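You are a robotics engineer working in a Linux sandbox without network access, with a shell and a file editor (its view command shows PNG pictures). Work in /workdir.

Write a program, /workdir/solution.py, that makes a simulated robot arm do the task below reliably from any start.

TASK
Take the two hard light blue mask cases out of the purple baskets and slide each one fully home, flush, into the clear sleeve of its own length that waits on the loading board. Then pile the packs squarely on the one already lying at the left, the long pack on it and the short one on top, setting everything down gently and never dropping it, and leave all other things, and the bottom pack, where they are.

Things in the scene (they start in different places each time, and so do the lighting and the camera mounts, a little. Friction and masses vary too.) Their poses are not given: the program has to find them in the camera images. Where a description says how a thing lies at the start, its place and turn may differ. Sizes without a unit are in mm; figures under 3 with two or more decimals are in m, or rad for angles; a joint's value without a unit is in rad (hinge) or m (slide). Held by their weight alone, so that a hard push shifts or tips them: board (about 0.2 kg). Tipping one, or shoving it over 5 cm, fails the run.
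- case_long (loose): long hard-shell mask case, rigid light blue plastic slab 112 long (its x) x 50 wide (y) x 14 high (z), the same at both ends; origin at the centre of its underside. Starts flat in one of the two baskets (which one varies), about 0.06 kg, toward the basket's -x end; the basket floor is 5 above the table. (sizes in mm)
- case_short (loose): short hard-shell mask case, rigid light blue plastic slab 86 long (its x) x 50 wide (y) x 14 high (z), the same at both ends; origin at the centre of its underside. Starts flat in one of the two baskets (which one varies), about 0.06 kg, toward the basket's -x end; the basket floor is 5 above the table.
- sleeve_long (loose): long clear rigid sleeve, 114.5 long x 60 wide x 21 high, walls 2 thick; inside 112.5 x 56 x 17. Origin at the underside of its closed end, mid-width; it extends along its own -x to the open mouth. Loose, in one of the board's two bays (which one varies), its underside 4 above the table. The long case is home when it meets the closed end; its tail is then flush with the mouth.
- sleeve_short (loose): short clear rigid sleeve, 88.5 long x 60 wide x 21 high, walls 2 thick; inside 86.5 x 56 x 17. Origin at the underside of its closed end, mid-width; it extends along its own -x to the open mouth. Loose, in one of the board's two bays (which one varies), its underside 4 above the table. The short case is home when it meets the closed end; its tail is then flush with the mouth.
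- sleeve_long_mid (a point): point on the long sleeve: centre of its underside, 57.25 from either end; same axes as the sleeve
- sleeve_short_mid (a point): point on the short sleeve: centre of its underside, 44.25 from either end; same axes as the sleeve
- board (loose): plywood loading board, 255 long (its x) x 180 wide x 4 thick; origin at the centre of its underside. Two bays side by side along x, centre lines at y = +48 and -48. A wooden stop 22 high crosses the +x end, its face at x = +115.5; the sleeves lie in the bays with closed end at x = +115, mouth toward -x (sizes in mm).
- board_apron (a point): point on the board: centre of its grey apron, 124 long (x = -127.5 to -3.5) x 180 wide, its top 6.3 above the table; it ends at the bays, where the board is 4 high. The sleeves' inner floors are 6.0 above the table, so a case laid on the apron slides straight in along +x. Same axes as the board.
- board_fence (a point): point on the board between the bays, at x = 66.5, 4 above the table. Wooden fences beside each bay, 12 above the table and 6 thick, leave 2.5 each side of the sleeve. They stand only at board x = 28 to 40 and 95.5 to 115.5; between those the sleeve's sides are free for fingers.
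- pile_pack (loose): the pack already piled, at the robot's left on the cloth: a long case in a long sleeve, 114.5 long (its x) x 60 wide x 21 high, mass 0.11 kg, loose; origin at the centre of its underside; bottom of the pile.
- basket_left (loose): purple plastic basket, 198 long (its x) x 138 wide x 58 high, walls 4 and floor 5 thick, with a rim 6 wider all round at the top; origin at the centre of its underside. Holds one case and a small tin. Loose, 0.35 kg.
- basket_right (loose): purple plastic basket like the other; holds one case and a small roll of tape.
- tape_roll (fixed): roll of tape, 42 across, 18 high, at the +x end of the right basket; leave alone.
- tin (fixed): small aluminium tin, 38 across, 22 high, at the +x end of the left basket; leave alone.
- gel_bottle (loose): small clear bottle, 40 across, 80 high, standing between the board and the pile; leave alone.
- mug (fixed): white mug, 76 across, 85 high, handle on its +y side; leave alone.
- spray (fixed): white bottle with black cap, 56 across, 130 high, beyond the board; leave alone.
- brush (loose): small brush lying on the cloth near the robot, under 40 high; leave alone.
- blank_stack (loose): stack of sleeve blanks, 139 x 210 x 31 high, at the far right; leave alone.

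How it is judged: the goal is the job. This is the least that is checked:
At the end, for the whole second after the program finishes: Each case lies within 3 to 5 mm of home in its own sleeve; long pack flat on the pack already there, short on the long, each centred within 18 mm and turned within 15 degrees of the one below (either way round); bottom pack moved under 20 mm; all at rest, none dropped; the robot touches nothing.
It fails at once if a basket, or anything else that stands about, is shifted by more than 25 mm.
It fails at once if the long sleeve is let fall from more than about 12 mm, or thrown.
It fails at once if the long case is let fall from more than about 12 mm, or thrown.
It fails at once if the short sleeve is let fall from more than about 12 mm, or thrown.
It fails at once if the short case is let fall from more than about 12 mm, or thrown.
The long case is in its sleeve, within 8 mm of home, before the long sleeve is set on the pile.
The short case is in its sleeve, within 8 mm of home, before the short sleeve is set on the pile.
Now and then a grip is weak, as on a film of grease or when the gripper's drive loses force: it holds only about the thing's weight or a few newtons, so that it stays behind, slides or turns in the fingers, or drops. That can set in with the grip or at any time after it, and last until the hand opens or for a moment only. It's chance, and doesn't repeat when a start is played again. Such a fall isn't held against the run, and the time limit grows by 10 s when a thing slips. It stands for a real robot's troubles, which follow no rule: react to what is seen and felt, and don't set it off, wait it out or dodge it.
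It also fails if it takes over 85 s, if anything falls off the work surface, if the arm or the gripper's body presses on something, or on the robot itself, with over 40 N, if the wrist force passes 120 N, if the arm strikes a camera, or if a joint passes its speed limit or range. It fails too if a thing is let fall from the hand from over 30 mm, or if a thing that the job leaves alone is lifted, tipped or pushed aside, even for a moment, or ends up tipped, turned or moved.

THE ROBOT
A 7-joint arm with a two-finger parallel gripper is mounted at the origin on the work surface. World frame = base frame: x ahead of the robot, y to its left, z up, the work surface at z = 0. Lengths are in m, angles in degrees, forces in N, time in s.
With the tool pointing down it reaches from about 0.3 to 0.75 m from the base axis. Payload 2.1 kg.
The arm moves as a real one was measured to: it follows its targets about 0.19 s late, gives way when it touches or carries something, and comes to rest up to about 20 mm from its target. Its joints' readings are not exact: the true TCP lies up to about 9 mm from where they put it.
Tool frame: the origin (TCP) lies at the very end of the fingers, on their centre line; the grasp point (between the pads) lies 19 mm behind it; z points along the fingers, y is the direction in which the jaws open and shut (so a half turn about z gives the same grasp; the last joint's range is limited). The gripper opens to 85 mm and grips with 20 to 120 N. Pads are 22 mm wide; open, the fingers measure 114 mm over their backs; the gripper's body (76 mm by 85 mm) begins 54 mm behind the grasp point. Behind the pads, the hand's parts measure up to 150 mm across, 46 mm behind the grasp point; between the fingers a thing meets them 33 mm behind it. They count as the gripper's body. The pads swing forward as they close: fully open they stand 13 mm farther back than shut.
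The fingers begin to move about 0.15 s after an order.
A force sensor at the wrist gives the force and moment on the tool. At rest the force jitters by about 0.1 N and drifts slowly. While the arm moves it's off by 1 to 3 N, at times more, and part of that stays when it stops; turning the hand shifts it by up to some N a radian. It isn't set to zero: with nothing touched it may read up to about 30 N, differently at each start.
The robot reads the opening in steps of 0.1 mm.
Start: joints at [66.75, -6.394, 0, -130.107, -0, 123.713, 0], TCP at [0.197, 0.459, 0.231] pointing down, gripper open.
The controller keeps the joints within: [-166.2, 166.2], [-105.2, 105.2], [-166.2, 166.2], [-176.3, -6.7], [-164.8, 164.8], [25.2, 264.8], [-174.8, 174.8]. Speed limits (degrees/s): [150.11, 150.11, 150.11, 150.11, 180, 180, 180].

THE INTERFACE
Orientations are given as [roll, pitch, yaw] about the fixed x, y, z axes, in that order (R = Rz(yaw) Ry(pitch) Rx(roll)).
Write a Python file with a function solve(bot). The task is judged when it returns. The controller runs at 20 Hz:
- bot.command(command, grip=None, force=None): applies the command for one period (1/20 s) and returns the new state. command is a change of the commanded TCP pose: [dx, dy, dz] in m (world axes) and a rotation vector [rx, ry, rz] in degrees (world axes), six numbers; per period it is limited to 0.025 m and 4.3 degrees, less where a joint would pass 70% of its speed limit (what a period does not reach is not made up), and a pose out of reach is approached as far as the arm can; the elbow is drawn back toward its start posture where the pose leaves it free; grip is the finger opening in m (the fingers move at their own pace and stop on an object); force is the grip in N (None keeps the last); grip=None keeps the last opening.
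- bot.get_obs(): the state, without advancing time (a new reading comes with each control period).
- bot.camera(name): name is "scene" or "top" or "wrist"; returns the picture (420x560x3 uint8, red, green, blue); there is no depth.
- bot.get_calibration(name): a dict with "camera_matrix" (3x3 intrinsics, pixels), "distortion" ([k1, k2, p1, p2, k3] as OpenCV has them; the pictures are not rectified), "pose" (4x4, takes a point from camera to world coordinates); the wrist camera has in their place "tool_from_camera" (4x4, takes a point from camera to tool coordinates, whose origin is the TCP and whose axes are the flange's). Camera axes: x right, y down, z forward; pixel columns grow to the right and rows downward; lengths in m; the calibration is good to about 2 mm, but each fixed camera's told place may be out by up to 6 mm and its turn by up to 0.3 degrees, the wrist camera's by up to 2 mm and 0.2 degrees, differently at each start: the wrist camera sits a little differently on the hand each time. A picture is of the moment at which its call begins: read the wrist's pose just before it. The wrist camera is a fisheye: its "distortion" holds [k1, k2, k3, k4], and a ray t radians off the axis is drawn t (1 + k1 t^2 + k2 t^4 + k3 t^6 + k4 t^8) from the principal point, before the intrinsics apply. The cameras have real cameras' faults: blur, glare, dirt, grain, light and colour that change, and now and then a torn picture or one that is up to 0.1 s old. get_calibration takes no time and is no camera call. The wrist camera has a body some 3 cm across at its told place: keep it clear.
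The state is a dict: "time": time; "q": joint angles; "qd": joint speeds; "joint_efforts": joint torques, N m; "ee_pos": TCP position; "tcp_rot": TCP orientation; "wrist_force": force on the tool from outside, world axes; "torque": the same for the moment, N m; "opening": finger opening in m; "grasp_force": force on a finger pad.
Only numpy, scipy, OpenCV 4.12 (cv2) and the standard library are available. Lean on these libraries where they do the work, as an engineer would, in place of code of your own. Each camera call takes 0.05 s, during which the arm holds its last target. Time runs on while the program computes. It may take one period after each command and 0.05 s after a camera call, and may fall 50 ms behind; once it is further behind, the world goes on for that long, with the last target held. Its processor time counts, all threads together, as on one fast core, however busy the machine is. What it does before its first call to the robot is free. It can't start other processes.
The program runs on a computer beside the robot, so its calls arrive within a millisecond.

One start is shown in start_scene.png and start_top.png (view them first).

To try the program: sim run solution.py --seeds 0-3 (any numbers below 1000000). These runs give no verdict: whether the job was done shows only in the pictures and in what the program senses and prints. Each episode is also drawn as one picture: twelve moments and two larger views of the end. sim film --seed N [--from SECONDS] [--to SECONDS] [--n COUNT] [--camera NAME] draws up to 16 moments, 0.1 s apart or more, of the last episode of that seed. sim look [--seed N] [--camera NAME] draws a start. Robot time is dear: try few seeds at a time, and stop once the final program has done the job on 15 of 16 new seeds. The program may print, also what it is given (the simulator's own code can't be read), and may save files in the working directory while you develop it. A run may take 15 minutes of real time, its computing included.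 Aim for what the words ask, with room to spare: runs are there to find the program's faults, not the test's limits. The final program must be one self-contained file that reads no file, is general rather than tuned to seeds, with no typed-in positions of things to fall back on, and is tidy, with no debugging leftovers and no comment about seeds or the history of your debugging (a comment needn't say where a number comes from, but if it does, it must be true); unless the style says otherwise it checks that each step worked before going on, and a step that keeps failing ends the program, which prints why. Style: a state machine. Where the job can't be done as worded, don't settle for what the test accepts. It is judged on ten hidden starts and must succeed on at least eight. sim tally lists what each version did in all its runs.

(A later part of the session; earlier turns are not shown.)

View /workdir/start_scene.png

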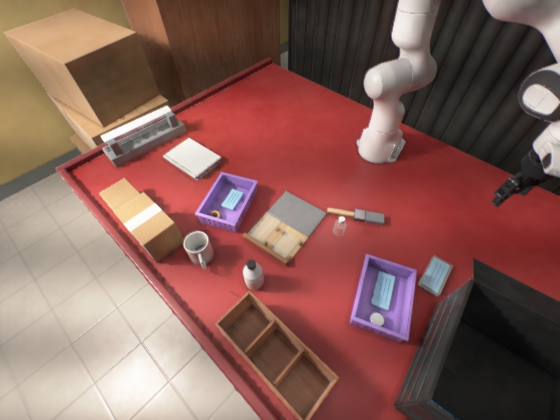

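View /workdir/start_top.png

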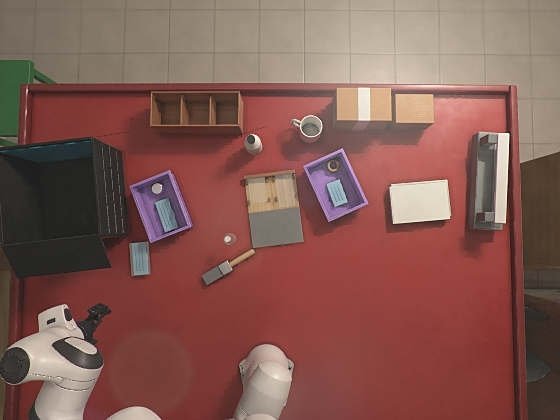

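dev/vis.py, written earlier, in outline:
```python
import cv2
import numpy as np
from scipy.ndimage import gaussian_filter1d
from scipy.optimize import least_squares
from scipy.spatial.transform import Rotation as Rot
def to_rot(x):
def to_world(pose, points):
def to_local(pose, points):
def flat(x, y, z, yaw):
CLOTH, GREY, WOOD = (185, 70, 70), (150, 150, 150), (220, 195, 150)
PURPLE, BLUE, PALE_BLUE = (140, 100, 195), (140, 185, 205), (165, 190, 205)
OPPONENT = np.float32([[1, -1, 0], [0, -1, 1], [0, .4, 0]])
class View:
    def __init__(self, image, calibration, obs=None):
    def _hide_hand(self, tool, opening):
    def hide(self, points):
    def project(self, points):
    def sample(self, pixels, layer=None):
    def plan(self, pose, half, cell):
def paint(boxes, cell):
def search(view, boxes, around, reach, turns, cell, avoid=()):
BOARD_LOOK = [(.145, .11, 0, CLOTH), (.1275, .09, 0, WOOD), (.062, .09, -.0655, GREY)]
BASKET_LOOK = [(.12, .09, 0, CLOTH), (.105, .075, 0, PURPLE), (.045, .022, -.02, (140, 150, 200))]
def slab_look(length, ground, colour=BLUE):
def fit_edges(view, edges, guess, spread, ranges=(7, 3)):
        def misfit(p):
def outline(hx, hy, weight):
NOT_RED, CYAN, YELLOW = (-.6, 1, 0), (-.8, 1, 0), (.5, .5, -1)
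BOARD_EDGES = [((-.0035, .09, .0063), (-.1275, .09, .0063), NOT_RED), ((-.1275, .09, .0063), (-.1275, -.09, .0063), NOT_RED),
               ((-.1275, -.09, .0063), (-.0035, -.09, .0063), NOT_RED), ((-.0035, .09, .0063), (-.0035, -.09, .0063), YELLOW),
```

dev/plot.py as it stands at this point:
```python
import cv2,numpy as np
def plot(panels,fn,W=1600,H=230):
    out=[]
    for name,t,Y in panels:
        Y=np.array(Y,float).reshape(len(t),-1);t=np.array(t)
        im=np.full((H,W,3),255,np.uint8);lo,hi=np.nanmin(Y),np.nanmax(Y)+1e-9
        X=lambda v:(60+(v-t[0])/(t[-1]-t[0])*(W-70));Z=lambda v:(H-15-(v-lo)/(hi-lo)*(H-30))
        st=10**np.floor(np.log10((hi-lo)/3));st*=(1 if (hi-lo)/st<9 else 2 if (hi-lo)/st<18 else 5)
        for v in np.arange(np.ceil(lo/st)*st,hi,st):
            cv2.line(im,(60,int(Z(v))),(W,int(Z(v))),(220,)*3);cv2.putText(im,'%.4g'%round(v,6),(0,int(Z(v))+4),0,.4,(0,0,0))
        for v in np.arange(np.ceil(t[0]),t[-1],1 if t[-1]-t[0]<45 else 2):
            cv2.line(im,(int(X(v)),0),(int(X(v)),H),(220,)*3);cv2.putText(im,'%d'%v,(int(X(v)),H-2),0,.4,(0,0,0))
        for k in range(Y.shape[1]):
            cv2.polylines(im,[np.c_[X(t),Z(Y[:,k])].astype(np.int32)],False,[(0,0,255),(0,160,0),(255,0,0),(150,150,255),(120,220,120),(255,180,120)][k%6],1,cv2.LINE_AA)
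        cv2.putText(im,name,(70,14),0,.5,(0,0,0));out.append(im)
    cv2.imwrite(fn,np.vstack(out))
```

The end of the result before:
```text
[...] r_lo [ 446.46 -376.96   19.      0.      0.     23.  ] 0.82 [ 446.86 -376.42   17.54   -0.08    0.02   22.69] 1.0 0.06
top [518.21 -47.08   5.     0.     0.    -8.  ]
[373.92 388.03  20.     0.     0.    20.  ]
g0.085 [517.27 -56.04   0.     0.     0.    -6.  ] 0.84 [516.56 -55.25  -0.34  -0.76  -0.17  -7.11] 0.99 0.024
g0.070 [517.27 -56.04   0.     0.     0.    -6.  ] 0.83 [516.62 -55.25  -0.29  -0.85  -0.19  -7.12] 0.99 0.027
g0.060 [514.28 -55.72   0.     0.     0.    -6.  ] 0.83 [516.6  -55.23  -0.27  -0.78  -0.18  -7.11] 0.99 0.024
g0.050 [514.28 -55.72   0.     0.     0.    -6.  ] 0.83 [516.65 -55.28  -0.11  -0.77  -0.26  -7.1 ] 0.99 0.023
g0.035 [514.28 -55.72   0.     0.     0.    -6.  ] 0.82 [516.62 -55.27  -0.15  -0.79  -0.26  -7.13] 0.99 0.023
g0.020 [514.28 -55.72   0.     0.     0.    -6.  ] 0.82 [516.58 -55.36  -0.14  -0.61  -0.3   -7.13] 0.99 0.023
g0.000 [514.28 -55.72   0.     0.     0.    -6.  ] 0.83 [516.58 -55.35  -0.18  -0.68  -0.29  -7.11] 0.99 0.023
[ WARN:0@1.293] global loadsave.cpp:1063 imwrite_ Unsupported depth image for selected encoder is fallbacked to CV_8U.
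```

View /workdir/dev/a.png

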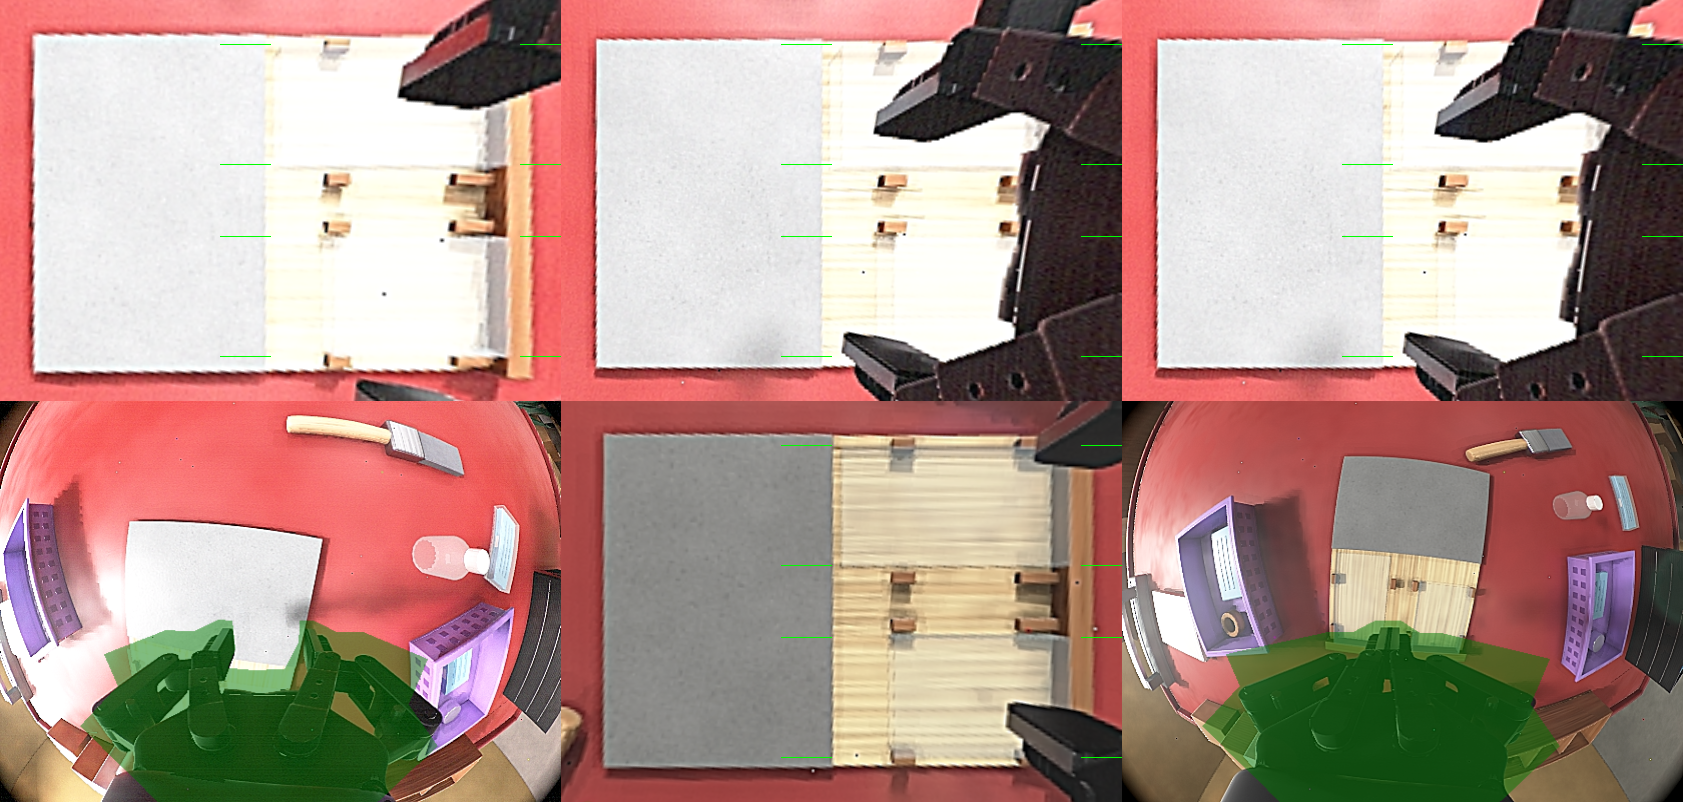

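```bash
cd /workdir/dev; cat > t3.py <<'E'
from vis import *
import pickle
np.set_printoptions(precision=3,suppress=True,linewidth=150)
d=pickle.load(open('sv_0.pkl','rb'));cal=d['cal']
S={(n,t):(o,im) for n,t,o,im in d['shots']}
cv2.imwrite('a.png',np.hstack([cv2.resize(S['top','start'][1][120:320,0:200,::-1],None,fx=4,fy=4),cv2.resize(S['scene','start'][1][220:420,360:560,::-1],None,fx=4,fy=4)]))
r=[]
for s in range(36):
    im=cv2.imread(f'looks/s_{s}.png');v=View(im[...,::-1],cal['top'])
    p,sc=search(v,BOARD_LOOK,flat(.5,0,.005,0),.5,range(-40,41,10),.008);p,_=search(v,BOARD_LOOK,p,.012,range(-8,9,2),.003);p[2]=0
    p,sh=fit_edges(v,BOARD_EDGES,p,np.array([.01,.01,.02,.001,.001,.05]),(3,2))
    def yel(x,y,hx):
        gx,gy=np.meshgrid(np.linspace(-hx,hx,12),np.linspace(-.02,.02,24))
        c=v.sample(v.project(to_world(p,np.c_[gx.ravel()+x,gy.ravel()+y,gx.ravel()*0+.015]))[None])[0].mean(0);return (c[0]+c[1]-2*c[2])/c.sum()
    r.append((yel(.014,.048,.007)-yel(.066,.048,.02),yel(.014,-.048,.007)-yel(.066,-.048,.02),sh))
print(np.array(r).T)
E
python3 t3.py
```

View /workdir/dev/a.png

```text
[[ 0.046  0.126  0.048  0.072  0.067 -0.002  0.006  0.069  0.002  0.003  0.065 -0.026 -0.001  0.059 -0.001  0.004  0.069  0.012 -0.002  0.002 -0.04
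   0.006  0.025  0.047  0.074  0.07  -0.002  0.006  0.061  0.058 -0.003  0.057 -0.002  0.067 -0.005 -0.001]
 [ 0.001 -0.001 -0.002 -0.002  0.002  0.051  0.101  0.002  0.097  0.025  0.006  0.002  0.062 -0.     0.055  0.065  0.002  0.088  0.099  0.057  0.025
   0.05   0.098  0.001 -0.001 -0.001  0.073  0.066  0.002 -0.002  0.073  0.001  0.04   0.     0.065  0.094]
 [ 0.994  0.994  1.     0.994  1.     1.     0.994  1.     0.994  0.812  0.994  0.775  0.994  1.     1.     1.     1.     1.     1.     1.     1.
   1.     1.     1.     1.     1.     1.     0.994  1.     1.     1.     0.994  1.     1.     1.     1.   ]]
```

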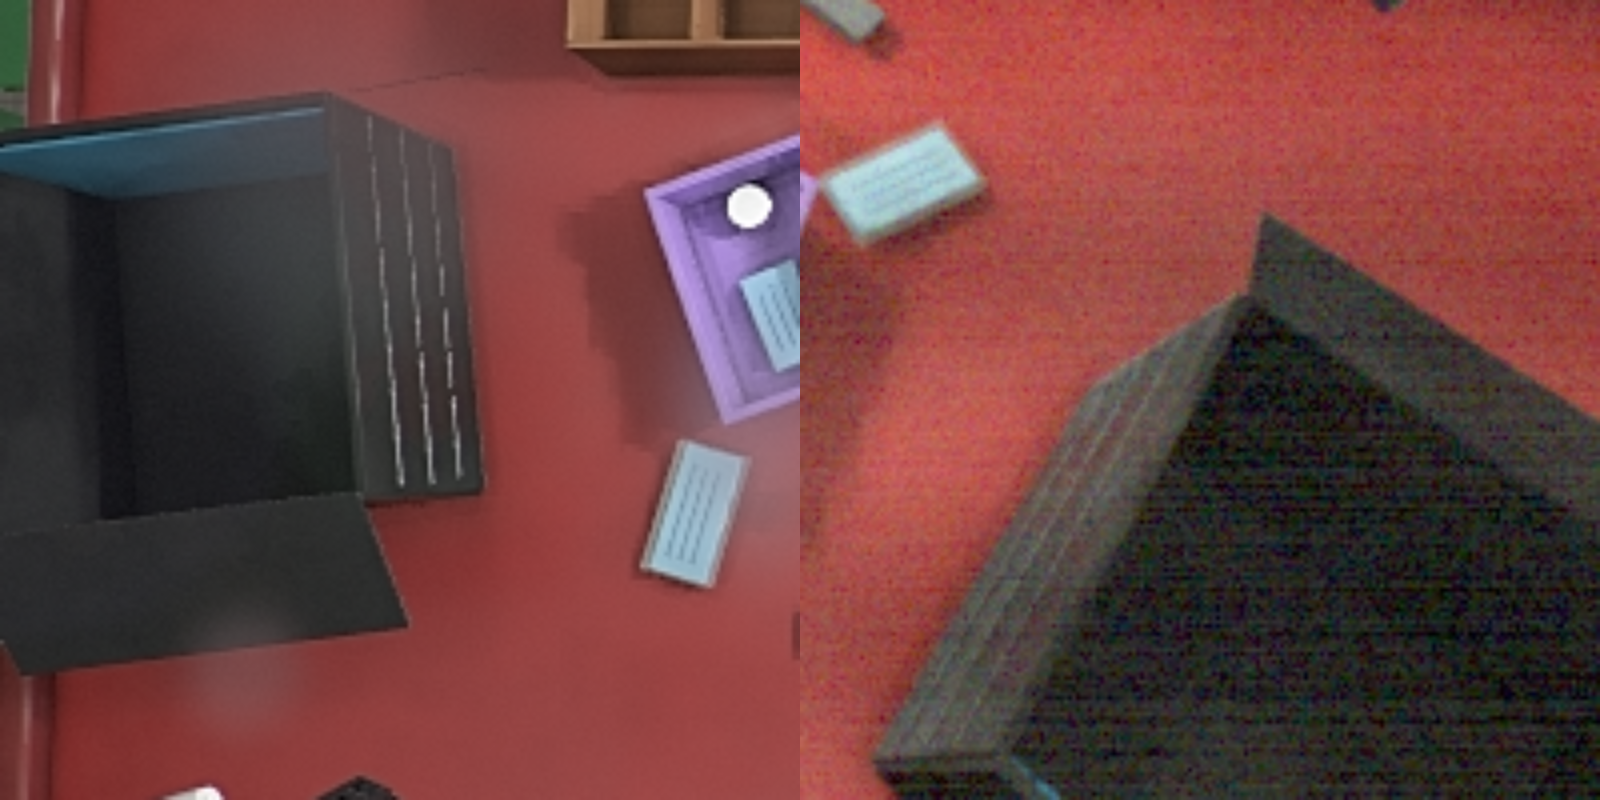

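```bash
cd /workdir/dev; python3 -c "
import pickle,cv2,numpy as np
c=pickle.load(open('sv_0.pkl','rb'))['cal']
def tri(a,b):
  P=[np.linalg.inv(c[n]['pose'])[:3] for n in('top','scene')]
  u=[cv2.undistortPoints(np.float64([[p]]),c[n]['camera_matrix'],c[n]['distortion'])[0].T for p,n in((a,'top'),(b,'scene'))]
  X=cv2.triangulatePoints(*P,*u)[:,0];return (X[:3]/X[3]).round(3)
print(tri((90,243.7),(472.5,293.7)),tri((102,276.2),(476.7,273.2)),tri((120.7,242.5),(433,316)),tri((82,143.5),(410,408)))
"
```

```text
[0.453 0.491 0.215] [0.353 0.481 0.162] [0.453 0.487 0.02 ] [0.747 0.522 0.218]
```

```bash
cd /workdir; cat > solution.py <<'E'
"""Load two mask cases into their sleeves and pile the packs.

A pose is [x, y, z, tilt about x, tilt about y, yaw] in m and rad. The hand's pose has zero tilt when
it points straight down. A case's or a pack's pose is that of the centre of its top face.
"""
from dataclasses import dataclass

import cv2
import numpy as np
from scipy.ndimage import gaussian_filter1d
from scipy.optimize import least_squares
from scipy.spatial.transform import Rotation as Rot

# ------------------------------------------------------------------------------------- geometry

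CASE_WIDTH, CASE_HEIGHT = .050, .014
PACK_WIDTH, PACK_HEIGHT = .060, .021
LONG, SHORT = .112, .086
SLEEVE_EXTRA = .0025                    # a sleeve is this much longer than its case
BASKET_FLOOR, APRON_TOP, BAY_FLOOR = .005, .0063, .004
BAY_Y, CLOSED_END_X, APRON_END_X = .048, .115, -.0035
PAD_HALF = .011
CARRY_Z = .105                          # clears the baskets, the gel bottle and the mug


def flat(x, y, z, yaw):
    return np.array([x, y, z, 0, 0, yaw], float)


def to_rot(pose):
    return Rot.from_rotvec([pose[3], pose[4], 0]) * Rot.from_rotvec([0, 0, pose[5]])


def to_world(pose, points):
    return to_rot(pose).apply(points) + pose[:3]


def to_local(pose, points):
    return to_rot(pose).apply(np.asarray(points) - pose[:3], inverse=True)


def shifted(pose, dx=0., dy=0., dz=0., turn=0.):
    """The level pose reached by a step along a pose's own axes."""
    return flat(*to_world(flat(*pose[:3], pose[5]), [dx, dy, dz]), pose[5] + turn)


def at_height(pose, z):
    return flat(pose[0], pose[1], z, pose[5])


def facing_out(pose):
    """The same place, turned by half turns to suit the range of the last joint."""
    bearing = np.arctan2(pose[1], pose[0]) / 2
    return flat(*pose[:3], (pose[5] - bearing + np.pi / 2) % np.pi - np.pi / 2 + bearing)


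def tip_setback(opening):
    """How far behind the TCP the finger tips stand, for links that swing on a 57 mm arc."""
    return .057 - np.sqrt(.057 ** 2 - (opening / 2 - .005) ** 2)


# --------------------------------------------------------------------------------------- vision

# Typical colours. They are matched only by normalised correlation, so exposure matters little.
CLOTH, GREY, WOOD = (185, 70, 70), (150, 150, 150), (220, 195, 150)
PURPLE, BLUE, PALE_BLUE = (140, 100, 195), (140, 185, 205), (165, 190, 205)
OPPONENT = np.float32([[1, -1, 0], [0, -1, 1], [0, .4, 0]])
NOT_RED, CYAN, YELLOW, GREEN = (-.6, 1, 0), (-.8, 1, 0), (.5, .5, -1), (0, 1, 0)

BOARD_LOOK = [(.145, .11, 0, CLOTH), (.1275, .09, 0, WOOD), (.062, .09, -.0655, GREY)]
BASKET_LOOK = [(.12, .09, 0, CLOTH), (.105, .075, 0, PURPLE), (.045, .022, -.02, (140, 150, 200))]
BOARD_EDGES = [((APRON_END_X, .09, APRON_TOP), (-.1275, .09, APRON_TOP), NOT_RED),
               ((-.1275, .09, APRON_TOP), (-.1275, -.09, APRON_TOP), NOT_RED),
               ((-.1275, -.09, APRON_TOP), (APRON_END_X, -.09, APRON_TOP), NOT_RED),
               ((APRON_END_X, .09, APRON_TOP), (APRON_END_X, -.09, APRON_TOP), YELLOW),
               ((0, -.09, BAY_FLOOR), (.1, -.09, BAY_FLOOR), NOT_RED),
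               ((.1, .09, BAY_FLOOR), (0, .09, BAY_FLOOR), NOT_RED)]
LEVEL_SPREAD = np.array([.01, .01, .005, .003, .003, .05])
TILTED_SPREAD = np.array([.01, .01, .005, .015, .015, .05])


def slab_look(length, ground, colour=BLUE):
    return [(length / 2 + .016, CASE_WIDTH / 2 + .016, 0, ground), (length / 2, CASE_WIDTH / 2, 0, colour)]


def corners(length, width):
    return np.array([(1, -1, 0), (1, 1, 0), (-1, 1, 0), (-1, -1, 0)]) * (length / 2, width / 2, 0)


def outline(length, width, weight):
    c = corners(length, width)
    return [(c[i], c[(i + 1) % 4], weight) for i in range(4)]


class View:
    """One picture, the place it was taken from, and which of its pixels are not hidden."""

    def __init__(self, image, calibration, hand=None, opening=None):
        self.image = image.astype(np.float32)
        self.K, self.D = calibration["camera_matrix"], calibration["distortion"]
        self.free = np.ones(image.shape[:2], np.float32)
        if hand is None:
            self.lens, self.T = cv2, calibration["pose"]
        else:
            tool = np.eye(4)
            tool[:3, :3], tool[:3, 3] = to_rot(hand).as_matrix() * [1, -1, -1], hand[:3]
            self.lens, self.T = cv2.fisheye, tool @ calibration["tool_from_camera"]
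            self.hide_hand(hand, opening / 2)

    def hide_hand(self, hand, half):
        finger = (-.012, .012), ((half - .001, 0), (half + .009, 0), (half - .001, .04), (half + .03, .04))
        links = (-.02, .02), ((half - .003, .04), (half + .03, .04), (.075, .075), (.004, .1))
        palm = (-.02, .06), ((0, .075), (.05, .075), (0, .12), (.05, .12))
        for side in (-1, 1):
            for xs, section in (finger, links, palm):
                self.hide(to_world(hand, [(x, side * y, z) for x in xs for y, z in section]))

    def hide(self, points):
        cv2.fillConvexPoly(self.free, cv2.convexHull(self.project(points).astype(np.int32)), 0)

    def project(self, points):
        local = ((np.reshape(points, (-1, 3)) - self.T[:3, 3]) @ self.T[:3, :3])[:, None]
        return self.lens.projectPoints(local, np.zeros(3), np.zeros(3), self.K, self.D)[0][:, 0]

    def sample(self, pixels, layer=None):
        return cv2.remap(self.image if layer is None else layer, pixels.astype(np.float32), None, cv2.INTER_LINEAR)

    def plan(self, pose, half, cell):
        """The picture redrawn in a pose's xy plane: columns along its x, rows along its y."""
        n = int(np.ceil(half / cell / 8))
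        gx, gy = np.meshgrid(*[np.arange(-n, n + 1) * 8 * cell] * 2)
        knots = self.project(to_world(pose, np.c_[gx.ravel(), gy.ravel(), np.zeros(gx.size)]))
        knots = knots.reshape(*gx.shape, 2).astype(np.float32)
        return self.sample(cv2.warpAffine(knots, np.float32([[8, 0, 0], [0, 8, 0]]), (16 * n + 1,) * 2))

    def colour(self, pose, half_x, half_y):
        """Mean colour of a rectangle."""
        gx, gy = np.meshgrid(np.linspace(-half_x, half_x, 16), np.linspace(-half_y, half_y, 24))
        pixels = self.project(to_world(pose, np.c_[gx.ravel(), gy.ravel(), np.zeros(gx.size)]))
        return self.sample(pixels[None])[0].mean(0)


def paint(look, cell):
    """A template from (half length, half width, x of centre, colour) boxes; the first is the ground."""
    nx, ny = round(look[0][0] / cell), round(look[0][1] / cell)
    x, y = np.meshgrid(np.arange(-nx, nx + 1) * cell, np.arange(-ny, ny + 1) * cell)
    out = np.zeros((*x.shape, 3)) + look[0][3]
    for hx, hy, cx, colour in look[1:]:
        cover = np.clip((hx - abs(x - cx)) / cell + .5, 0, 1) * np.clip((hy - abs(y)) / cell + .5, 0, 1)
        out += cover[..., None] * (colour - out)
    return out.astype(np.float32) @ OPPONENT.T


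def search(view, look, around, reach, turns, cell, avoid=()):
    """Best match of a template near a pose, outside the (centre, radius) circles; returns (pose, score)."""
    template = paint(look, cell)
    ty, tx = np.array(template.shape[:2]) // 2
    plan = view.plan(around, reach + np.hypot(*look[0][:2]), cell) @ OPPONENT.T
    plan += 3 * np.random.default_rng(0).standard_normal(plan.shape, np.float32)    # blank areas must not match
    mid, n = len(plan) // 2, round(reach / cell)
    gx, gy = np.meshgrid(*[np.arange(-n, n + 1) * cell] * 2)
    best = (around, -1)
    for turn in np.radians(turns):
        A = np.array([[np.cos(turn), -np.sin(turn)], [np.sin(turn), np.cos(turn)]])
        turned = cv2.warpAffine(plan, np.c_[A, mid - A @ [n + tx, n + ty]], (2 * (n + tx) + 1, 2 * (n + ty) + 1),
                                flags=cv2.INTER_LINEAR | cv2.WARP_INVERSE_MAP)
        score = cv2.matchTemplate(turned, template, cv2.TM_CCOEFF_NORMED)
        score[np.hypot(gx, gy) > reach] = -1
        frame = shifted(around, turn=turn)
        for centre, radius in avoid:
            x, y, _ = to_local(frame, centre[:3])
            score[np.hypot(gx - x, gy - y) < radius] = -1
        _, top, _, (i, j) = cv2.minMaxLoc(score)
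        if top > best[1]:
            best = (shifted(frame, gx[j, i], gy[j, i]), top)
    return best


def search_table(view, look, height, turns, avoid=()):
    """Search all that the arm can reach, coarsely and then finely."""
    pose, _ = search(view, look, flat(.5, 0, height, 0), .5, turns, .008, avoid)
    return search(view, look, pose, .012, range(-8, 9, 2), .003)


def fit_edges(view, edges, guess, spread, spans=(7, 3)):
    """Refine a pose until the model's edges fall on the picture's.

    An edge is (start, end, colour weights): seen from above, the weighted colour falls from its left
    to its right. `spread` is the guess's uncertainty. Returns (pose, share of visible points that fit).
    """
    points, along, weights = [], [], []
    for start, end, weight in edges:
        run = np.subtract(end, start)
        count = max(8, int(np.linalg.norm(run) / .005))
        points.append(start + np.linspace(.08, .92, count)[:, None] * run)
        along.append(np.tile(run / np.linalg.norm(run), (count, 1)))
        weights.append(np.tile(weight, (count, 1)))
    points, along, weights = map(np.vstack, (points, along, weights))
    pose, share = guess.copy(), 0.
    for span in spans:
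        pixels = view.project(to_world(pose, points))
        tangent = view.project(to_world(pose, points + .001 * along)) - pixels
        tangent /= np.linalg.norm(tangent, axis=1)[:, None]
        normal = np.c_[-tangent[:, 1], tangent[:, 0]]
        steps = np.arange(-span - 1.5, span + 1.6, .25)
        grid = pixels[:, None] + steps[:, None] * normal[:, None]
        colours = sum(view.sample(grid + k * tangent[:, None]) for k in (-1.5, 0, 1.5)) / 3
        fall = -4 * gaussian_filter1d((colours * weights[:, None]).sum(2), 3, order=1, mode="nearest")
        peak = fall[:, 4:-4].argmax(1) + 4
        visible = view.sample(grid, view.free).min(1) > .5
        use = visible & (fall[np.arange(len(peak)), peak] > 2.5) & (abs(steps[peak]) < span + .4)
        if use.sum() < 12:
            return guess, 0.
        found = (pixels + steps[peak][:, None] * normal)[use]

        def misfit(p):
            return ((view.project(to_world(p, points[use])) - found) * normal[use]).sum(1)

        pose = least_squares(lambda p: np.r_[misfit(p), .5 * (p - guess) / spread], pose, x_scale=spread,
                             loss="cauchy", f_scale=span / 7, max_nfev=8).x
        share = (abs(misfit(pose)) < 1).sum() / visible.sum()
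    return pose, share


def short_sleeve_vote(view, board):
    """Positive if the short sleeve is in the +y bay: it leaves bare, yellower wood before its mouth."""
    def yellowness(x, y, half_x):
        r, g, b = view.colour(shifted(board, x, y, .015), half_x, .02)
        return (r + g - 2 * b) / (r + g + b + 1)

    return sum(side * (yellowness(.014, side * BAY_Y, .007) - yellowness(.066, side * BAY_Y, .02)) for side in (1, -1))


# ------------------------------------------------------------------------------------------ arm

DT = .05
DH = [(0, .333, 0), (0, 0, -90), (0, .316, 90), (.0825, 0, 90), (-.0825, .384, -90), (0, 0, 90), (.088, 0, 90)]
FLANGE, TOOL = .107, .1734
# Stiffness, damping and friction of the arm, fitted to its logged response to test moves.
JOINT_K, FLANGE_K = np.diag([37., 25, 50, 21, 34, 27, 10]), np.diag([390., 380, 360, 15, 15, 15])
JOINT_B, FLANGE_B = np.diag([5.6, 5.7, 5.5, 4.9, 2.5, 2.1, .9]), np.diag([32., 32, 32, 2, 2, 2])
FRICTION = np.array([.72, .96, .65, .81, .71, .84, .44])
SAG_FORCE = 3.
ELBOW_RETURN = .7
TRIM_CLIP = np.array([.003, .003, .003, .015, .015, .015])


def arm_model(q):
    """TCP Jacobian and joint-space stiffness, damping and rough inertia."""
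    T, origins, axes = np.eye(4), [], []
    for (a, d, alpha), angle in zip(DH, q):
        ca, sa, c, s = np.cos(np.radians(alpha)), np.sin(np.radians(alpha)), np.cos(angle), np.sin(angle)
        T = T @ np.array([[c, -s, 0, a], [s * ca, c * ca, -sa, -sa * d], [s * sa, c * sa, ca, ca * d], [0, 0, 0, 1]])
        origins.append(T[:3, 3])
        axes.append(T[:3, 2])
    origins, axes = np.array(origins), np.array(axes)

    def jacobian(point, joints=7):
        return np.vstack([np.cross(axes, point - origins).T, axes.T]) * (np.arange(7) < joints)

    flange = origins[6] + FLANGE * axes[6]
    Jf, Je, Jw = jacobian(flange), jacobian(origins[3], 3)[:3], jacobian(origins[4], 4)[:3]
    inertia = .12 * np.eye(7) + 6 * Je.T @ Je + 3.3 * Jw.T @ Jw + 2 * Jf[:3].T @ Jf[:3]
    return jacobian(flange + TOOL * axes[6]), JOINT_K + Jf.T @ FLANGE_K @ Jf, JOINT_B + Jf.T @ FLANGE_B @ Jf, inertia


class Trouble(Exception):
    """A step did not work; `state` is where to carry on."""

    def __init__(self, reason, state=None):
        super().__init__(reason)
        self.state = state


class Arm:
    """Makes the soft, sticky arm follow a reference to about a millimetre, and works the gripper."""

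    def __init__(self, bot):
        self.bot = bot
        self.tilt_error = np.zeros(2)       # of the joints' reading, about the radial and tangential axes
        self.read(bot.get_obs())
        self.sent = flat(*self.pose[:3], self.pose[5])
        self.refs = [self.pose] * 5
        self.trim = np.zeros(7)
        self.grip, self.squeeze = None, 40
        self.held_width = None

    def read(self, obs):
        R = Rot.from_euler("xyz", obs["tcp_rot"], degrees=True).as_matrix()
        self.obs, self.force, self.opening = obs, obs["wrist_force"], obs["opening"]
        self.pose = np.r_[obs["ee_pos"], R[1, 2], -R[0, 2], np.arctan2(R[1, 0], R[0, 0])]
        self.pose[3:5] -= self.bearing() @ self.tilt_error

    def bearing(self):
        c, s = self.pose[:2] / np.linalg.norm(self.pose[:2])
        return np.array([[c, -s], [s, c]])

    def level_by(self, tilt):
        """Take in the tilt at which something level was seen."""
        self.tilt_error += self.bearing().T @ tilt
        self.read(self.obs)

    @property
    def ref(self):
        return self.refs[0]

    def step(self, ref):
        """One period: cancel the arm's inertia, damping and friction, and feed back what is left."""
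        r = self.refs = [ref] + self.refs[:4]
        q, qd = np.radians(self.obs["q"]), np.radians(self.obs["qd"])
        J, K, B, M = arm_model(q)
        Ji = np.linalg.pinv(J)
        error = .7 * r[3] + .3 * r[4] - self.pose
        ahead = error + .055 * ((r[2] - r[4]) / (2 * DT) - J @ qd)
        speed, accel = Ji @ (r[0] - r[2]) / (2 * DT), Ji @ (r[0] - 2 * r[1] + r[2]) / DT ** 2
        wanted = speed + 4 * Ji @ ahead - ELBOW_RETURN * q[2] * (np.eye(7) - Ji @ J)[:, 2]
        self.trim = .995 * self.trim + .07 * K @ Ji @ np.clip(error, -TRIM_CLIP, TRIM_CLIP)
        torque = M @ accel + B @ speed + .95 * FRICTION * np.tanh(wanted / .01) + SAG_FORCE * J[2] + self.trim
        delta = r[1] + ahead + J @ np.linalg.solve(K, torque) - self.sent
        delta[:3] /= max(1, np.linalg.norm(delta[:3]) / .024)
        delta[3:] /= max(1, np.linalg.norm(delta[3:]) / .07)
        turn = (to_rot(self.sent + delta) * to_rot(self.sent).inv()).as_rotvec(degrees=True)
        self.sent = self.sent + delta
        self.read(self.bot.command([*delta[:3], *turn], self.grip, self.squeeze))

    def hold(self, seconds):
        for _ in range(round(seconds / DT)):
            self.step(self.ref)

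    def halt(self):
        self.refs = [flat(*self.pose[:3], self.ref[5])] * 5

    def lost_hold(self):
        return self.held_width is not None and self.opening < self.held_width - .006

    def move(self, *targets, speed=.42, accel=1.3, limit=15., settle=.15):
        """Go smoothly through the targets. Returns False, having stopped, on meeting `limit` newtons."""
        start = self.ref
        legs = np.diff([start, *targets], axis=0)
        distance, angle = np.linalg.norm(legs[:, :3], axis=1), abs(legs[:, 5])
        times = np.max([1.875 * distance / speed, np.sqrt(5.77 * distance / accel), 1.6 * angle,
                        np.full(len(legs), .25)], axis=0)
        begins = np.r_[0, np.cumsum(times[:-1] - .4 * np.minimum(times[:-1], times[1:]))]
        rest = self.force
        for t in np.arange(DT, (begins + times).max() + settle + DT / 2, DT):
            u = np.clip((t - begins) / times, 0, 1)
            self.step(start + (u ** 3 * (10 - 15 * u + 6 * u ** 2)) @ legs)
            if np.linalg.norm(self.force - rest) > limit:
                self.halt()
                return False
            if self.lost_hold() and (times + begins).max() - t > 0:
                self.brake()
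                raise Trouble("it slipped from the fingers", "lost")
        return True

    def brake(self):
        velocity = self.refs[0] - self.refs[1]
        for share in np.linspace(1, 0, 6)[1:]:
            self.step(self.ref + share * velocity)

    def travel(self, *targets, **options):
        if not self.move(*targets, **options):
            raise Trouble("the hand met something on its way")

    def rest_force(self):
        forces = []
        for _ in range(3):
            self.step(self.ref)
            forces.append(self.force)
        return np.mean(forces, axis=0)

    def feel(self, target, speed, stopped):
        """Go straight to the target until `stopped(force)`; `speed(distance left)` sets the pace."""
        rest, trim, start = self.rest_force(), self.trim, self.ref
        length = np.linalg.norm(target[:3] - start[:3])
        done, pace, hits, spare = 0., 0., 0, 4
        while spare:
            pace = min(pace + .3 * DT, speed(length - done))
            done = min(length, done + pace * DT)
            spare -= done == length
            self.step(start + (target - start) * done / length)
            hits = hits + 1 if stopped(self.force - rest) else 0
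            if hits == 2:
                self.trim = trim
                self.halt()
                return True
        return False

    def fingers(self, opening):
        """Move the fingers and wait until they arrive or stop on something."""
        self.grip, self.held_width = opening, None
        self.hold(.2)
        for _ in range(20):
            before = self.opening
            self.step(self.ref)
            if abs(self.opening - before) < .0003 or abs(self.opening - opening) < .001:
                break

    def grasp(self, width):
        self.fingers(0.)
        if abs(self.opening - width) > .003:
            return False
        self.held_width = width
        return True


# ------------------------------------------------------------------------------------------ job

@dataclass
class Item:
    """A case and its sleeve."""
    name: str
    length: float
    pose: np.ndarray = None
    bay_y: float = 0.
    stage: str = "case"                     # then "pack", then "piled"

    @property
    def sleeve_length(self):
        return self.length + SLEEVE_EXTRA

    @property
    def mouth_x(self):
        return CLOSED_END_X - self.sleeve_length


class Job:
    """The state machine. Each state is a method that returns the name of the next."""

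    TRIES = 4

    def __init__(self, bot):
        self.bot, self.arm = bot, Arm(bot)
        self.calibration = {name: bot.get_calibration(name) for name in ("top", "wrist")}
        self.items = [Item("long", LONG), Item("short", SHORT)]
        self.item = self.items[0]
        self.board = self.pile = None
        self.baskets = []
        self.bay_vote = 0.
        self.in_hand = np.zeros(2)          # where the wrist camera puts the held case, from the TCP
        self.entry_tries = 0

    def run(self):
        state, failures = "survey", {}
        while state != "done":
            try:
                state = getattr(self, state)()
            except Trouble as trouble:
                key = state, self.item.name
                failures[key] = failures.get(key, 0) + 1
                print(f"{self.arm.obs['time']:.1f} s, {state} ({self.item.name}): {trouble}")
                if failures[key] >= self.TRIES:
                    print(f"Stopping: {state} failed {self.TRIES} times.")
                    return
                state = trouble.state or state
        print(f"Both packs are piled, at {self.arm.obs['time']:.1f} s.")

    # ---- looking

    def top_view(self):
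        frames = [self.bot.camera("top") for _ in range(3)]
        self.arm.read(self.bot.get_obs())
        return View(cv2.GaussianBlur(np.median(frames, axis=0), (0, 0), .6), self.calibration["top"])

    def wrist_view(self):
        self.arm.read(self.bot.get_obs())
        view = View(self.bot.camera("wrist"), self.calibration["wrist"], self.arm.pose, self.arm.opening)
        self.arm.read(self.bot.get_obs())
        return view

    def measure(self, fit, least=.6):
        """Fit wrist pictures until two agree; returns their mean pose, or None."""
        poses = []
        for _ in range(5):
            pose, share = fit(self.wrist_view())
            if share >= least:
                for other in poses:
                    if (abs(pose - other) < [.001, .001, .002, .01, .01, .01]).all():
                        return (pose + other) / 2
                poses.append(pose)
            self.arm.hold(DT)
        return None

    def measure_pack(self, guess, length, reach=.025):
        def fit(view):
            pose, score = search(view, slab_look(length, CLOTH, PALE_BLUE), guess, reach, range(-6, 7, 3), .002)
            return fit_edges(view, outline(length + SLEEVE_EXTRA, PACK_WIDTH, GREEN), pose, LEVEL_SPREAD)

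        return self.measure(fit)

    def measure_board(self, hidden=None):
        def fit(view):
            if hidden is not None:
                view.hide(hidden)
            return fit_edges(view, BOARD_EDGES, self.board, LEVEL_SPREAD, (10, 3))

        pose = self.measure(fit)
        if pose is None:
            raise Trouble("the board is not where it was")
        self.board = flat(*pose[:3], pose[5])

    # ---- finding things

    def survey(self):
        view = self.top_view()
        board, score = search_table(view, BOARD_LOOK, .005, range(-50, 51, 10))
        scores, self.baskets = [score], []
        for _ in range(2):
            basket, score = search_table(view, BASKET_LOOK, .05, range(-60, 61, 15), [(b, .13) for b in self.baskets])
            self.baskets.append(basket)
            scores.append(score)
        taken = [(board, .12)] + [(b, .1) for b in self.baskets]
        pile, score = search_table(view, slab_look(LONG, CLOTH, PALE_BLUE), PACK_HEIGHT, range(-90, 90, 12), taken)
        if min(score, *scores) < .4:
            raise Trouble("the board, a basket or the pile is not to be seen")
        self.pile = facing_out(pile)
        self.board, _ = fit_edges(view, BOARD_EDGES, at_height(board, 0), LEVEL_SPREAD * [1, 1, .1, 1, 1, 1], (3, 2))
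        self.bay_vote = short_sleeve_vote(view, self.board)
        matches = [[search(view, slab_look(item.length, PURPLE), at_height(basket, BASKET_FLOOR + CASE_HEIGHT),
                           .05, range(-24, 25, 4), .003) for basket in self.baskets] for item in self.items]
        first = int(matches[0][1][1] + matches[1][0][1] > matches[0][0][1] + matches[1][1][1])
        self.items[0].pose, self.items[1].pose = matches[0][first][0], matches[1][1 - first][0]
        return "view_pile"

    def view_pile(self):
        self.arm.grip = .07
        self.arm.travel(at_height(shifted(self.pile, .03, -.02), CARRY_Z))
        pose = self.measure_pack(self.pile, LONG)
        if pose is None:
            raise Trouble("the wrist camera does not find the pile")
        self.pile = flat(*pose[:3], pose[5])
        return "view_board"

    def view_board(self):
        self.arm.grip = .085
        self.arm.travel(shifted(self.board, .07, 0, CARRY_Z + .01))
        guess, _ = search(self.wrist_view(), BOARD_LOOK, at_height(self.board, .005), .025, range(-4, 5, 2), .003)
        pose = self.measure(lambda view: fit_edges(view, BOARD_EDGES, at_height(guess, 0), TILTED_SPREAD))
        if pose is None:
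            raise Trouble("the wrist camera does not find the board")
        self.bay_vote += short_sleeve_vote(self.wrist_view(), pose)
        self.items[1].bay_y = np.copysign(BAY_Y, self.bay_vote)
        self.items[0].bay_y = -self.items[1].bay_y
        untilt = Rot.from_rotvec([-pose[3], -pose[4], 0])
        self.board = flat(*(self.arm.pose[:3] + untilt.apply(pose[:3] - self.arm.pose[:3])), pose[5])
        self.arm.level_by(pose[3:5])
        return "choose"

    def choose(self):
        for self.item in self.items:
            if self.item.stage != "piled":
                return "pick_case" if self.item.stage == "case" else "pick_pack"
        return "done"

    # ---- moves shared by cases and packs

    def go_over(self, target, **options):
        """Rise to carrying height, cross, and come down to the target."""
        arm = self.arm
        path = [target]
        if np.linalg.norm(target[:2] - arm.ref[:2]) > .05:
            if target[2] < CARRY_Z - .02:
                path.insert(0, at_height(target, CARRY_Z))
            if arm.ref[2] < CARRY_Z - .02:
                path.insert(0, at_height(arm.ref, CARRY_Z))
        arm.travel(*path, **options)

    def take(self, grip_pose, width):
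        """Come down round a thing and close on it."""
        arm = self.arm
        if not arm.move(at_height(grip_pose, max(grip_pose[2] + .03, arm.ref[2] - .01)), grip_pose, speed=.16, limit=6):
            arm.move(shifted(arm.ref, dz=.03), limit=50)
            raise Trouble("the fingers met something on the way down")
        if not arm.grasp(width):
            opening = arm.opening
            arm.fingers(max(opening, width) + .014)
            raise Trouble(f"the fingers closed to {opening * 1000:.0f} mm")

    def set_down(self, pose):
        """Lower what is held until it rests; `pose` is where the hand should then be."""
        arm = self.arm

        def resting(force):
            return force[2] > (1.5 if arm.pose[2] < pose[2] + .005 else 8)

        return arm.feel(shifted(pose, dz=-.006), lambda left: np.clip(3 * (left - .008), .015, .06), resting)

    # ---- the case

    CASE_GRIP_Z = .004 - tip_setback(CASE_WIDTH)       # TCP over the case's underside

    def pick_case(self):
        arm, item = self.arm, self.item
        arm.grip = CASE_WIDTH + .015
        self.go_over(at_height(shifted(facing_out(item.pose), .02), .09))
        guess, _ = search(self.wrist_view(), slab_look(item.length, PURPLE), item.pose, .025, range(-9, 10, 3), .002)
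        pose = self.measure(lambda view: fit_edges(view, outline(item.length, CASE_WIDTH, CYAN), guess, LEVEL_SPREAD))
        if pose is None:
            raise Trouble("the wrist camera does not find the case", "find")
        item.pose = facing_out(pose)
        self.take(shifted(item.pose, dz=self.CASE_GRIP_Z - CASE_HEIGHT), CASE_WIDTH)
        return "lift_case"

    def lift_case(self):
        arm, item = self.arm, self.item
        arm.travel(at_height(arm.ref, CARRY_Z))
        guess = shifted(arm.pose, dz=CASE_HEIGHT - self.CASE_GRIP_Z)
        pose = self.measure(lambda view: fit_edges(view, outline(item.length, CASE_WIDTH, CYAN), guess, TILTED_SPREAD))
        if pose is None:
            raise Trouble("the case does not sit squarely in the fingers", "put_back")
        self.in_hand = to_local(arm.pose, pose[:3])[:2]
        self.entry_tries = 0
        return "lay_case"

    def case_hand_pose(self, nose_x, z):
        """Where the hand must be for the held case to have its nose at this place before its bay."""
        item = self.item
        return at_height(shifted(self.board, nose_x - item.length / 2 - self.in_hand[0], item.bay_y - self.in_hand[1]), z)

    def lay_case(self):
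        arm, item = self.arm, self.item
        rest = self.case_hand_pose(APRON_END_X - .005, self.board[2] + APRON_TOP + self.CASE_GRIP_Z)
        self.go_over(shifted(rest, dz=.016), limit=8, settle=.05)
        self.set_down(rest)
        arm.fingers(CASE_WIDTH + .005)
        if not arm.grasp(CASE_WIDTH):
            raise Trouble("the case is not between the fingers", "lost")
        return "enter_case"

    def enter_case(self):
        arm, item = self.arm, self.item
        z = arm.pose[2] + .0005
        case = shifted(arm.pose, *self.in_hand, CASE_HEIGHT - self.CASE_GRIP_Z)
        self.measure_board(to_world(case, corners(item.length + .006, CASE_WIDTH + .006)))
        nose_x = to_local(self.board, case[:3])[0] + item.length / 2
        arm.move(self.case_hand_pose(max(nose_x, item.mouth_x - .008), z), settle=.05)
        depth = item.length / 2 + self.in_hand[0] - PAD_HALF - .008
        axis = to_rot(self.board).apply([1, 0, 0])
        blocked = arm.feel(self.case_hand_pose(item.mouth_x + depth, z), lambda left: .02 if left > depth - .005 else .05,
                           lambda force: -force @ axis > 1.5 + .6 * max(0, force[2]))
        if blocked:
            arm.move(shifted(arm.ref, -.01))
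            raise Trouble("the case caught on the sleeve's mouth")
        return "push_home"

    def push_home(self):
        arm, item = self.arm, self.item
        tail_x = to_local(self.board, arm.pose[:3])[0] + self.in_hand[0] - item.length / 2
        arm.fingers(CASE_WIDTH + .012)
        z = arm.ref[2] + .004

        def pusher(x):
            return at_height(shifted(self.board, x - PAD_HALF, item.bay_y - self.in_hand[1]), z)

        arm.travel(pusher(tail_x - .007), limit=8, settle=0)
        arm.fingers(.022)
        axis = to_rot(self.board).apply([1, 0, 0])
        met = arm.feel(pusher(item.mouth_x + .005), lambda left: np.clip(3 * (left - .009), .012, .06),
                       lambda force: -force @ axis > 1.2)
        short_by = item.mouth_x - PAD_HALF - to_local(self.board, arm.pose[:3])[0]
        print("push", met, short_by)
        item.stage = "pack"
        item.pose = shifted(self.board, CLOSED_END_X - item.sleeve_length / 2, item.bay_y, BAY_FLOOR + PACK_HEIGHT)
        arm.travel(shifted(arm.ref, -.005), shifted(arm.ref, -.005, 0, .04), settle=0)
        return "pick_pack"

    # ---- the pack

    PACK_GRIP_Z = .006 - tip_setback(PACK_WIDTH)       # TCP over the pack's underside

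    def pick_pack(self):
        arm, item = self.arm, self.item
        arm.grip = PACK_WIDTH + .014
        arm.travel(shifted(item.pose, dz=.025))
        self.measure_board()
        item.pose = shifted(self.board, CLOSED_END_X - item.sleeve_length / 2, item.bay_y, BAY_FLOOR + PACK_HEIGHT)
        self.take(shifted(item.pose, .002, -self.in_hand[1], self.PACK_GRIP_Z - PACK_HEIGHT), PACK_WIDTH)
        return "pile_pack"

    def pile_pack(self):
        arm, item = self.arm, self.item
        rest = shifted(self.pile, .002, -self.in_hand[1], self.PACK_GRIP_Z)
        arm.travel(at_height(shifted(arm.ref, -.002), CARRY_Z))
        self.wrist_view()
        self.go_over(shifted(rest, dz=.016), accel=1., limit=8, settle=.05)
        self.wrist_view()
        self.set_down(rest)
        arm.fingers(PACK_WIDTH + .014)
        item.pose = shifted(self.pile, dz=PACK_HEIGHT)
        return "check_pile"

    def check_pile(self):
        arm, item = self.arm, self.item
        arm.travel(shifted(arm.ref, dz=.04), at_height(shifted(item.pose, .04), CARRY_Z))
        pose = self.measure_pack(item.pose, item.length)
        print("piled", None if pose is None else (pose - item.pose) * 1000)
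        self.pile = item.pose
        item.stage = "piled"
        return "choose"


def solve(bot):
    cv2.setNumThreads(1)
    Job(bot).run()
E
cat > dev/tail.py <<'E'

import pickle, os, traceback
class _Log:
    def __init__(s,bot): s.b=bot;s.log=[];s.shots=[];s.ev=[];s.job=None;s.state=''
    def get_obs(s): return s.b.get_obs()
    def get_calibration(s,n): return s.b.get_calibration(n)
    def command(s,c,grip=None,force=None):
        o=s.b.command(c,grip,force);a=s.job.arm;s.log.append((.7*a.refs[2]+.3*a.refs[3],a.pose.copy(),o,s.state,a.tilt_error.copy()));return o
    def camera(s,n):
        o=s.b.get_obs();im=s.b.camera(n);j=s.job
        s.shots.append(dict(n=n,state=s.state,o=o,im=im,hand=j.arm.pose.copy(),board=j.board,pile=j.pile,item=dict(vars(j.item))));return im
def solve(bot):
    cv2.setNumThreads(1);np.set_printoptions(precision=1,suppress=True,linewidth=200)
    L=_Log(bot);j=L.job=Job(L);seq=[]
    def wrap(name):
        f=getattr(j,name)
        def g():
            L.state=name;seq.append('%s@%.1f'%(name,bot.get_obs()['time']));return f()
        setattr(j,name,g)
    import inspect
    for n,f in vars(Job).items():
        if inspect.isfunction(f) and f.__code__.co_argcount==1 and n not in('run','top_view','wrist_view'):wrap(n)
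    if '_hook' in globals():_hook(j,L)
    try:j.run()
    except Exception:print(traceback.format_exc())
    finally:
        cal={n:bot.get_calibration(n) for n in('top','wrist','scene')}
        tag='%04d'%(int(abs(cal['top']['pose'][0,3])*1e7)%10000)
        print('tag',tag,'vote %.3f'%j.bay_vote,'tilt',np.degrees(j.arm.tilt_error),'in_hand',j.in_hand*1e3);print(' '.join(seq))
        pickle.dump(dict(cal=cal,log=L.log,shots=L.shots),open('dev/runs/%s.pkl'%tag,'wb'))
E
mkdir -p dev/runs; cat > dev/go.sh <<'E'
cd /workdir; cat solution.py dev/tail.py $2 > dev/logged.py; sim run dev/logged.py --seeds $1
E
cat > dev/show.py <<'E'
import sys,pickle,numpy as np,cv2
sys.path[:0]=['/workdir','/workdir/dev'];from plot import plot
d=pickle.load(open('/workdir/dev/runs/%s.pkl'%sys.argv[1],'rb'));t0,t1=(map(float,sys.argv[2:4]) if len(sys.argv)>2 else (0,999))
L=[l for l in d['log'] if t0<=l[2]['time']<=t1];t=[l[2]['time'] for l in L];R=np.array([l[0] for l in L]);P=np.array([l[2]['ee_pos'] for l in L]);A=np.array([l[1] for l in L])
plot([('z',t,np.c_[P[:,2],R[:,2]].clip(0,.04)*1e3),('err',t,((P-R[:,:3])*1e3).clip(-5,5)),('rot',t,np.degrees(A[1:,3:]-R[:-1,3:]).clip(-1,1)[[*range(len(t)-1),-1]]),('F',t,np.array([l[2]['wrist_force']-d['log'][0][2]['wrist_force'] for l in L])),('op/gf',t,[(l[2]['opening']*1e3,l[2]['grasp_force']) for l in L])],'/workdir/dev/b.png',W=1900,H=260)
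ims=[];last=None
for s in d['shots']:
    tt=s['o']['time']
    if not t0<=tt<=t1:continue
    if last is None or tt-last>.45:
        im=s['im'][...,::-1].copy();im=im[40:340,120:440].copy() if s['n']=='wrist' else cv2.resize(im[60:360,100:420],(320,300));cv2.putText(im,'%s %.1f'%(s['state'],tt),(5,290),0,.6,(0,255,0),2);ims.append(im)
    last=tt
while len(ims)%6:ims.append(ims[0]*0)
cv2.imwrite('/workdir/dev/a.png',np.vstack([np.hstack(ims[i:i+6]) for i in range(0,len(ims),6)]))
E
time sh dev/go.sh 2
```

```text
seed 2: ran (16.37 s, 0.37 s of it while the program computed)
  peaks (forces smoothed over 0.04 s; joint_speed as a share of its limit): {'wrist_N': 13.57, 'joint_speed': 0.33}
  printed:
    7.9 s, pick_case (long): the fingers met something on the way down
    10.3 s, pick_case (long): the fingers met something on the way down
    12.7 s, pick_case (long): the fingers met something on the way down
    15.1 s, pick_case (long): the fingers met something on the way down
    Stopping: pick_case failed 4 times.
    tag 6112 vote 0.091 tilt [-0.7 -0.3] in_hand [0. 0.]
    survey@0.0 view_pile@0.5 view_board@2.1 choose@4.6 pick_case@4.6 pick_case@7.9 pick_case@10.3 pick_case@12.7
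seed 2 drawn, picture: /workdir/pics/film_5_2.png
1 run

real	0m20.100s
user	0m0.038s
sys	0m0.004s
```

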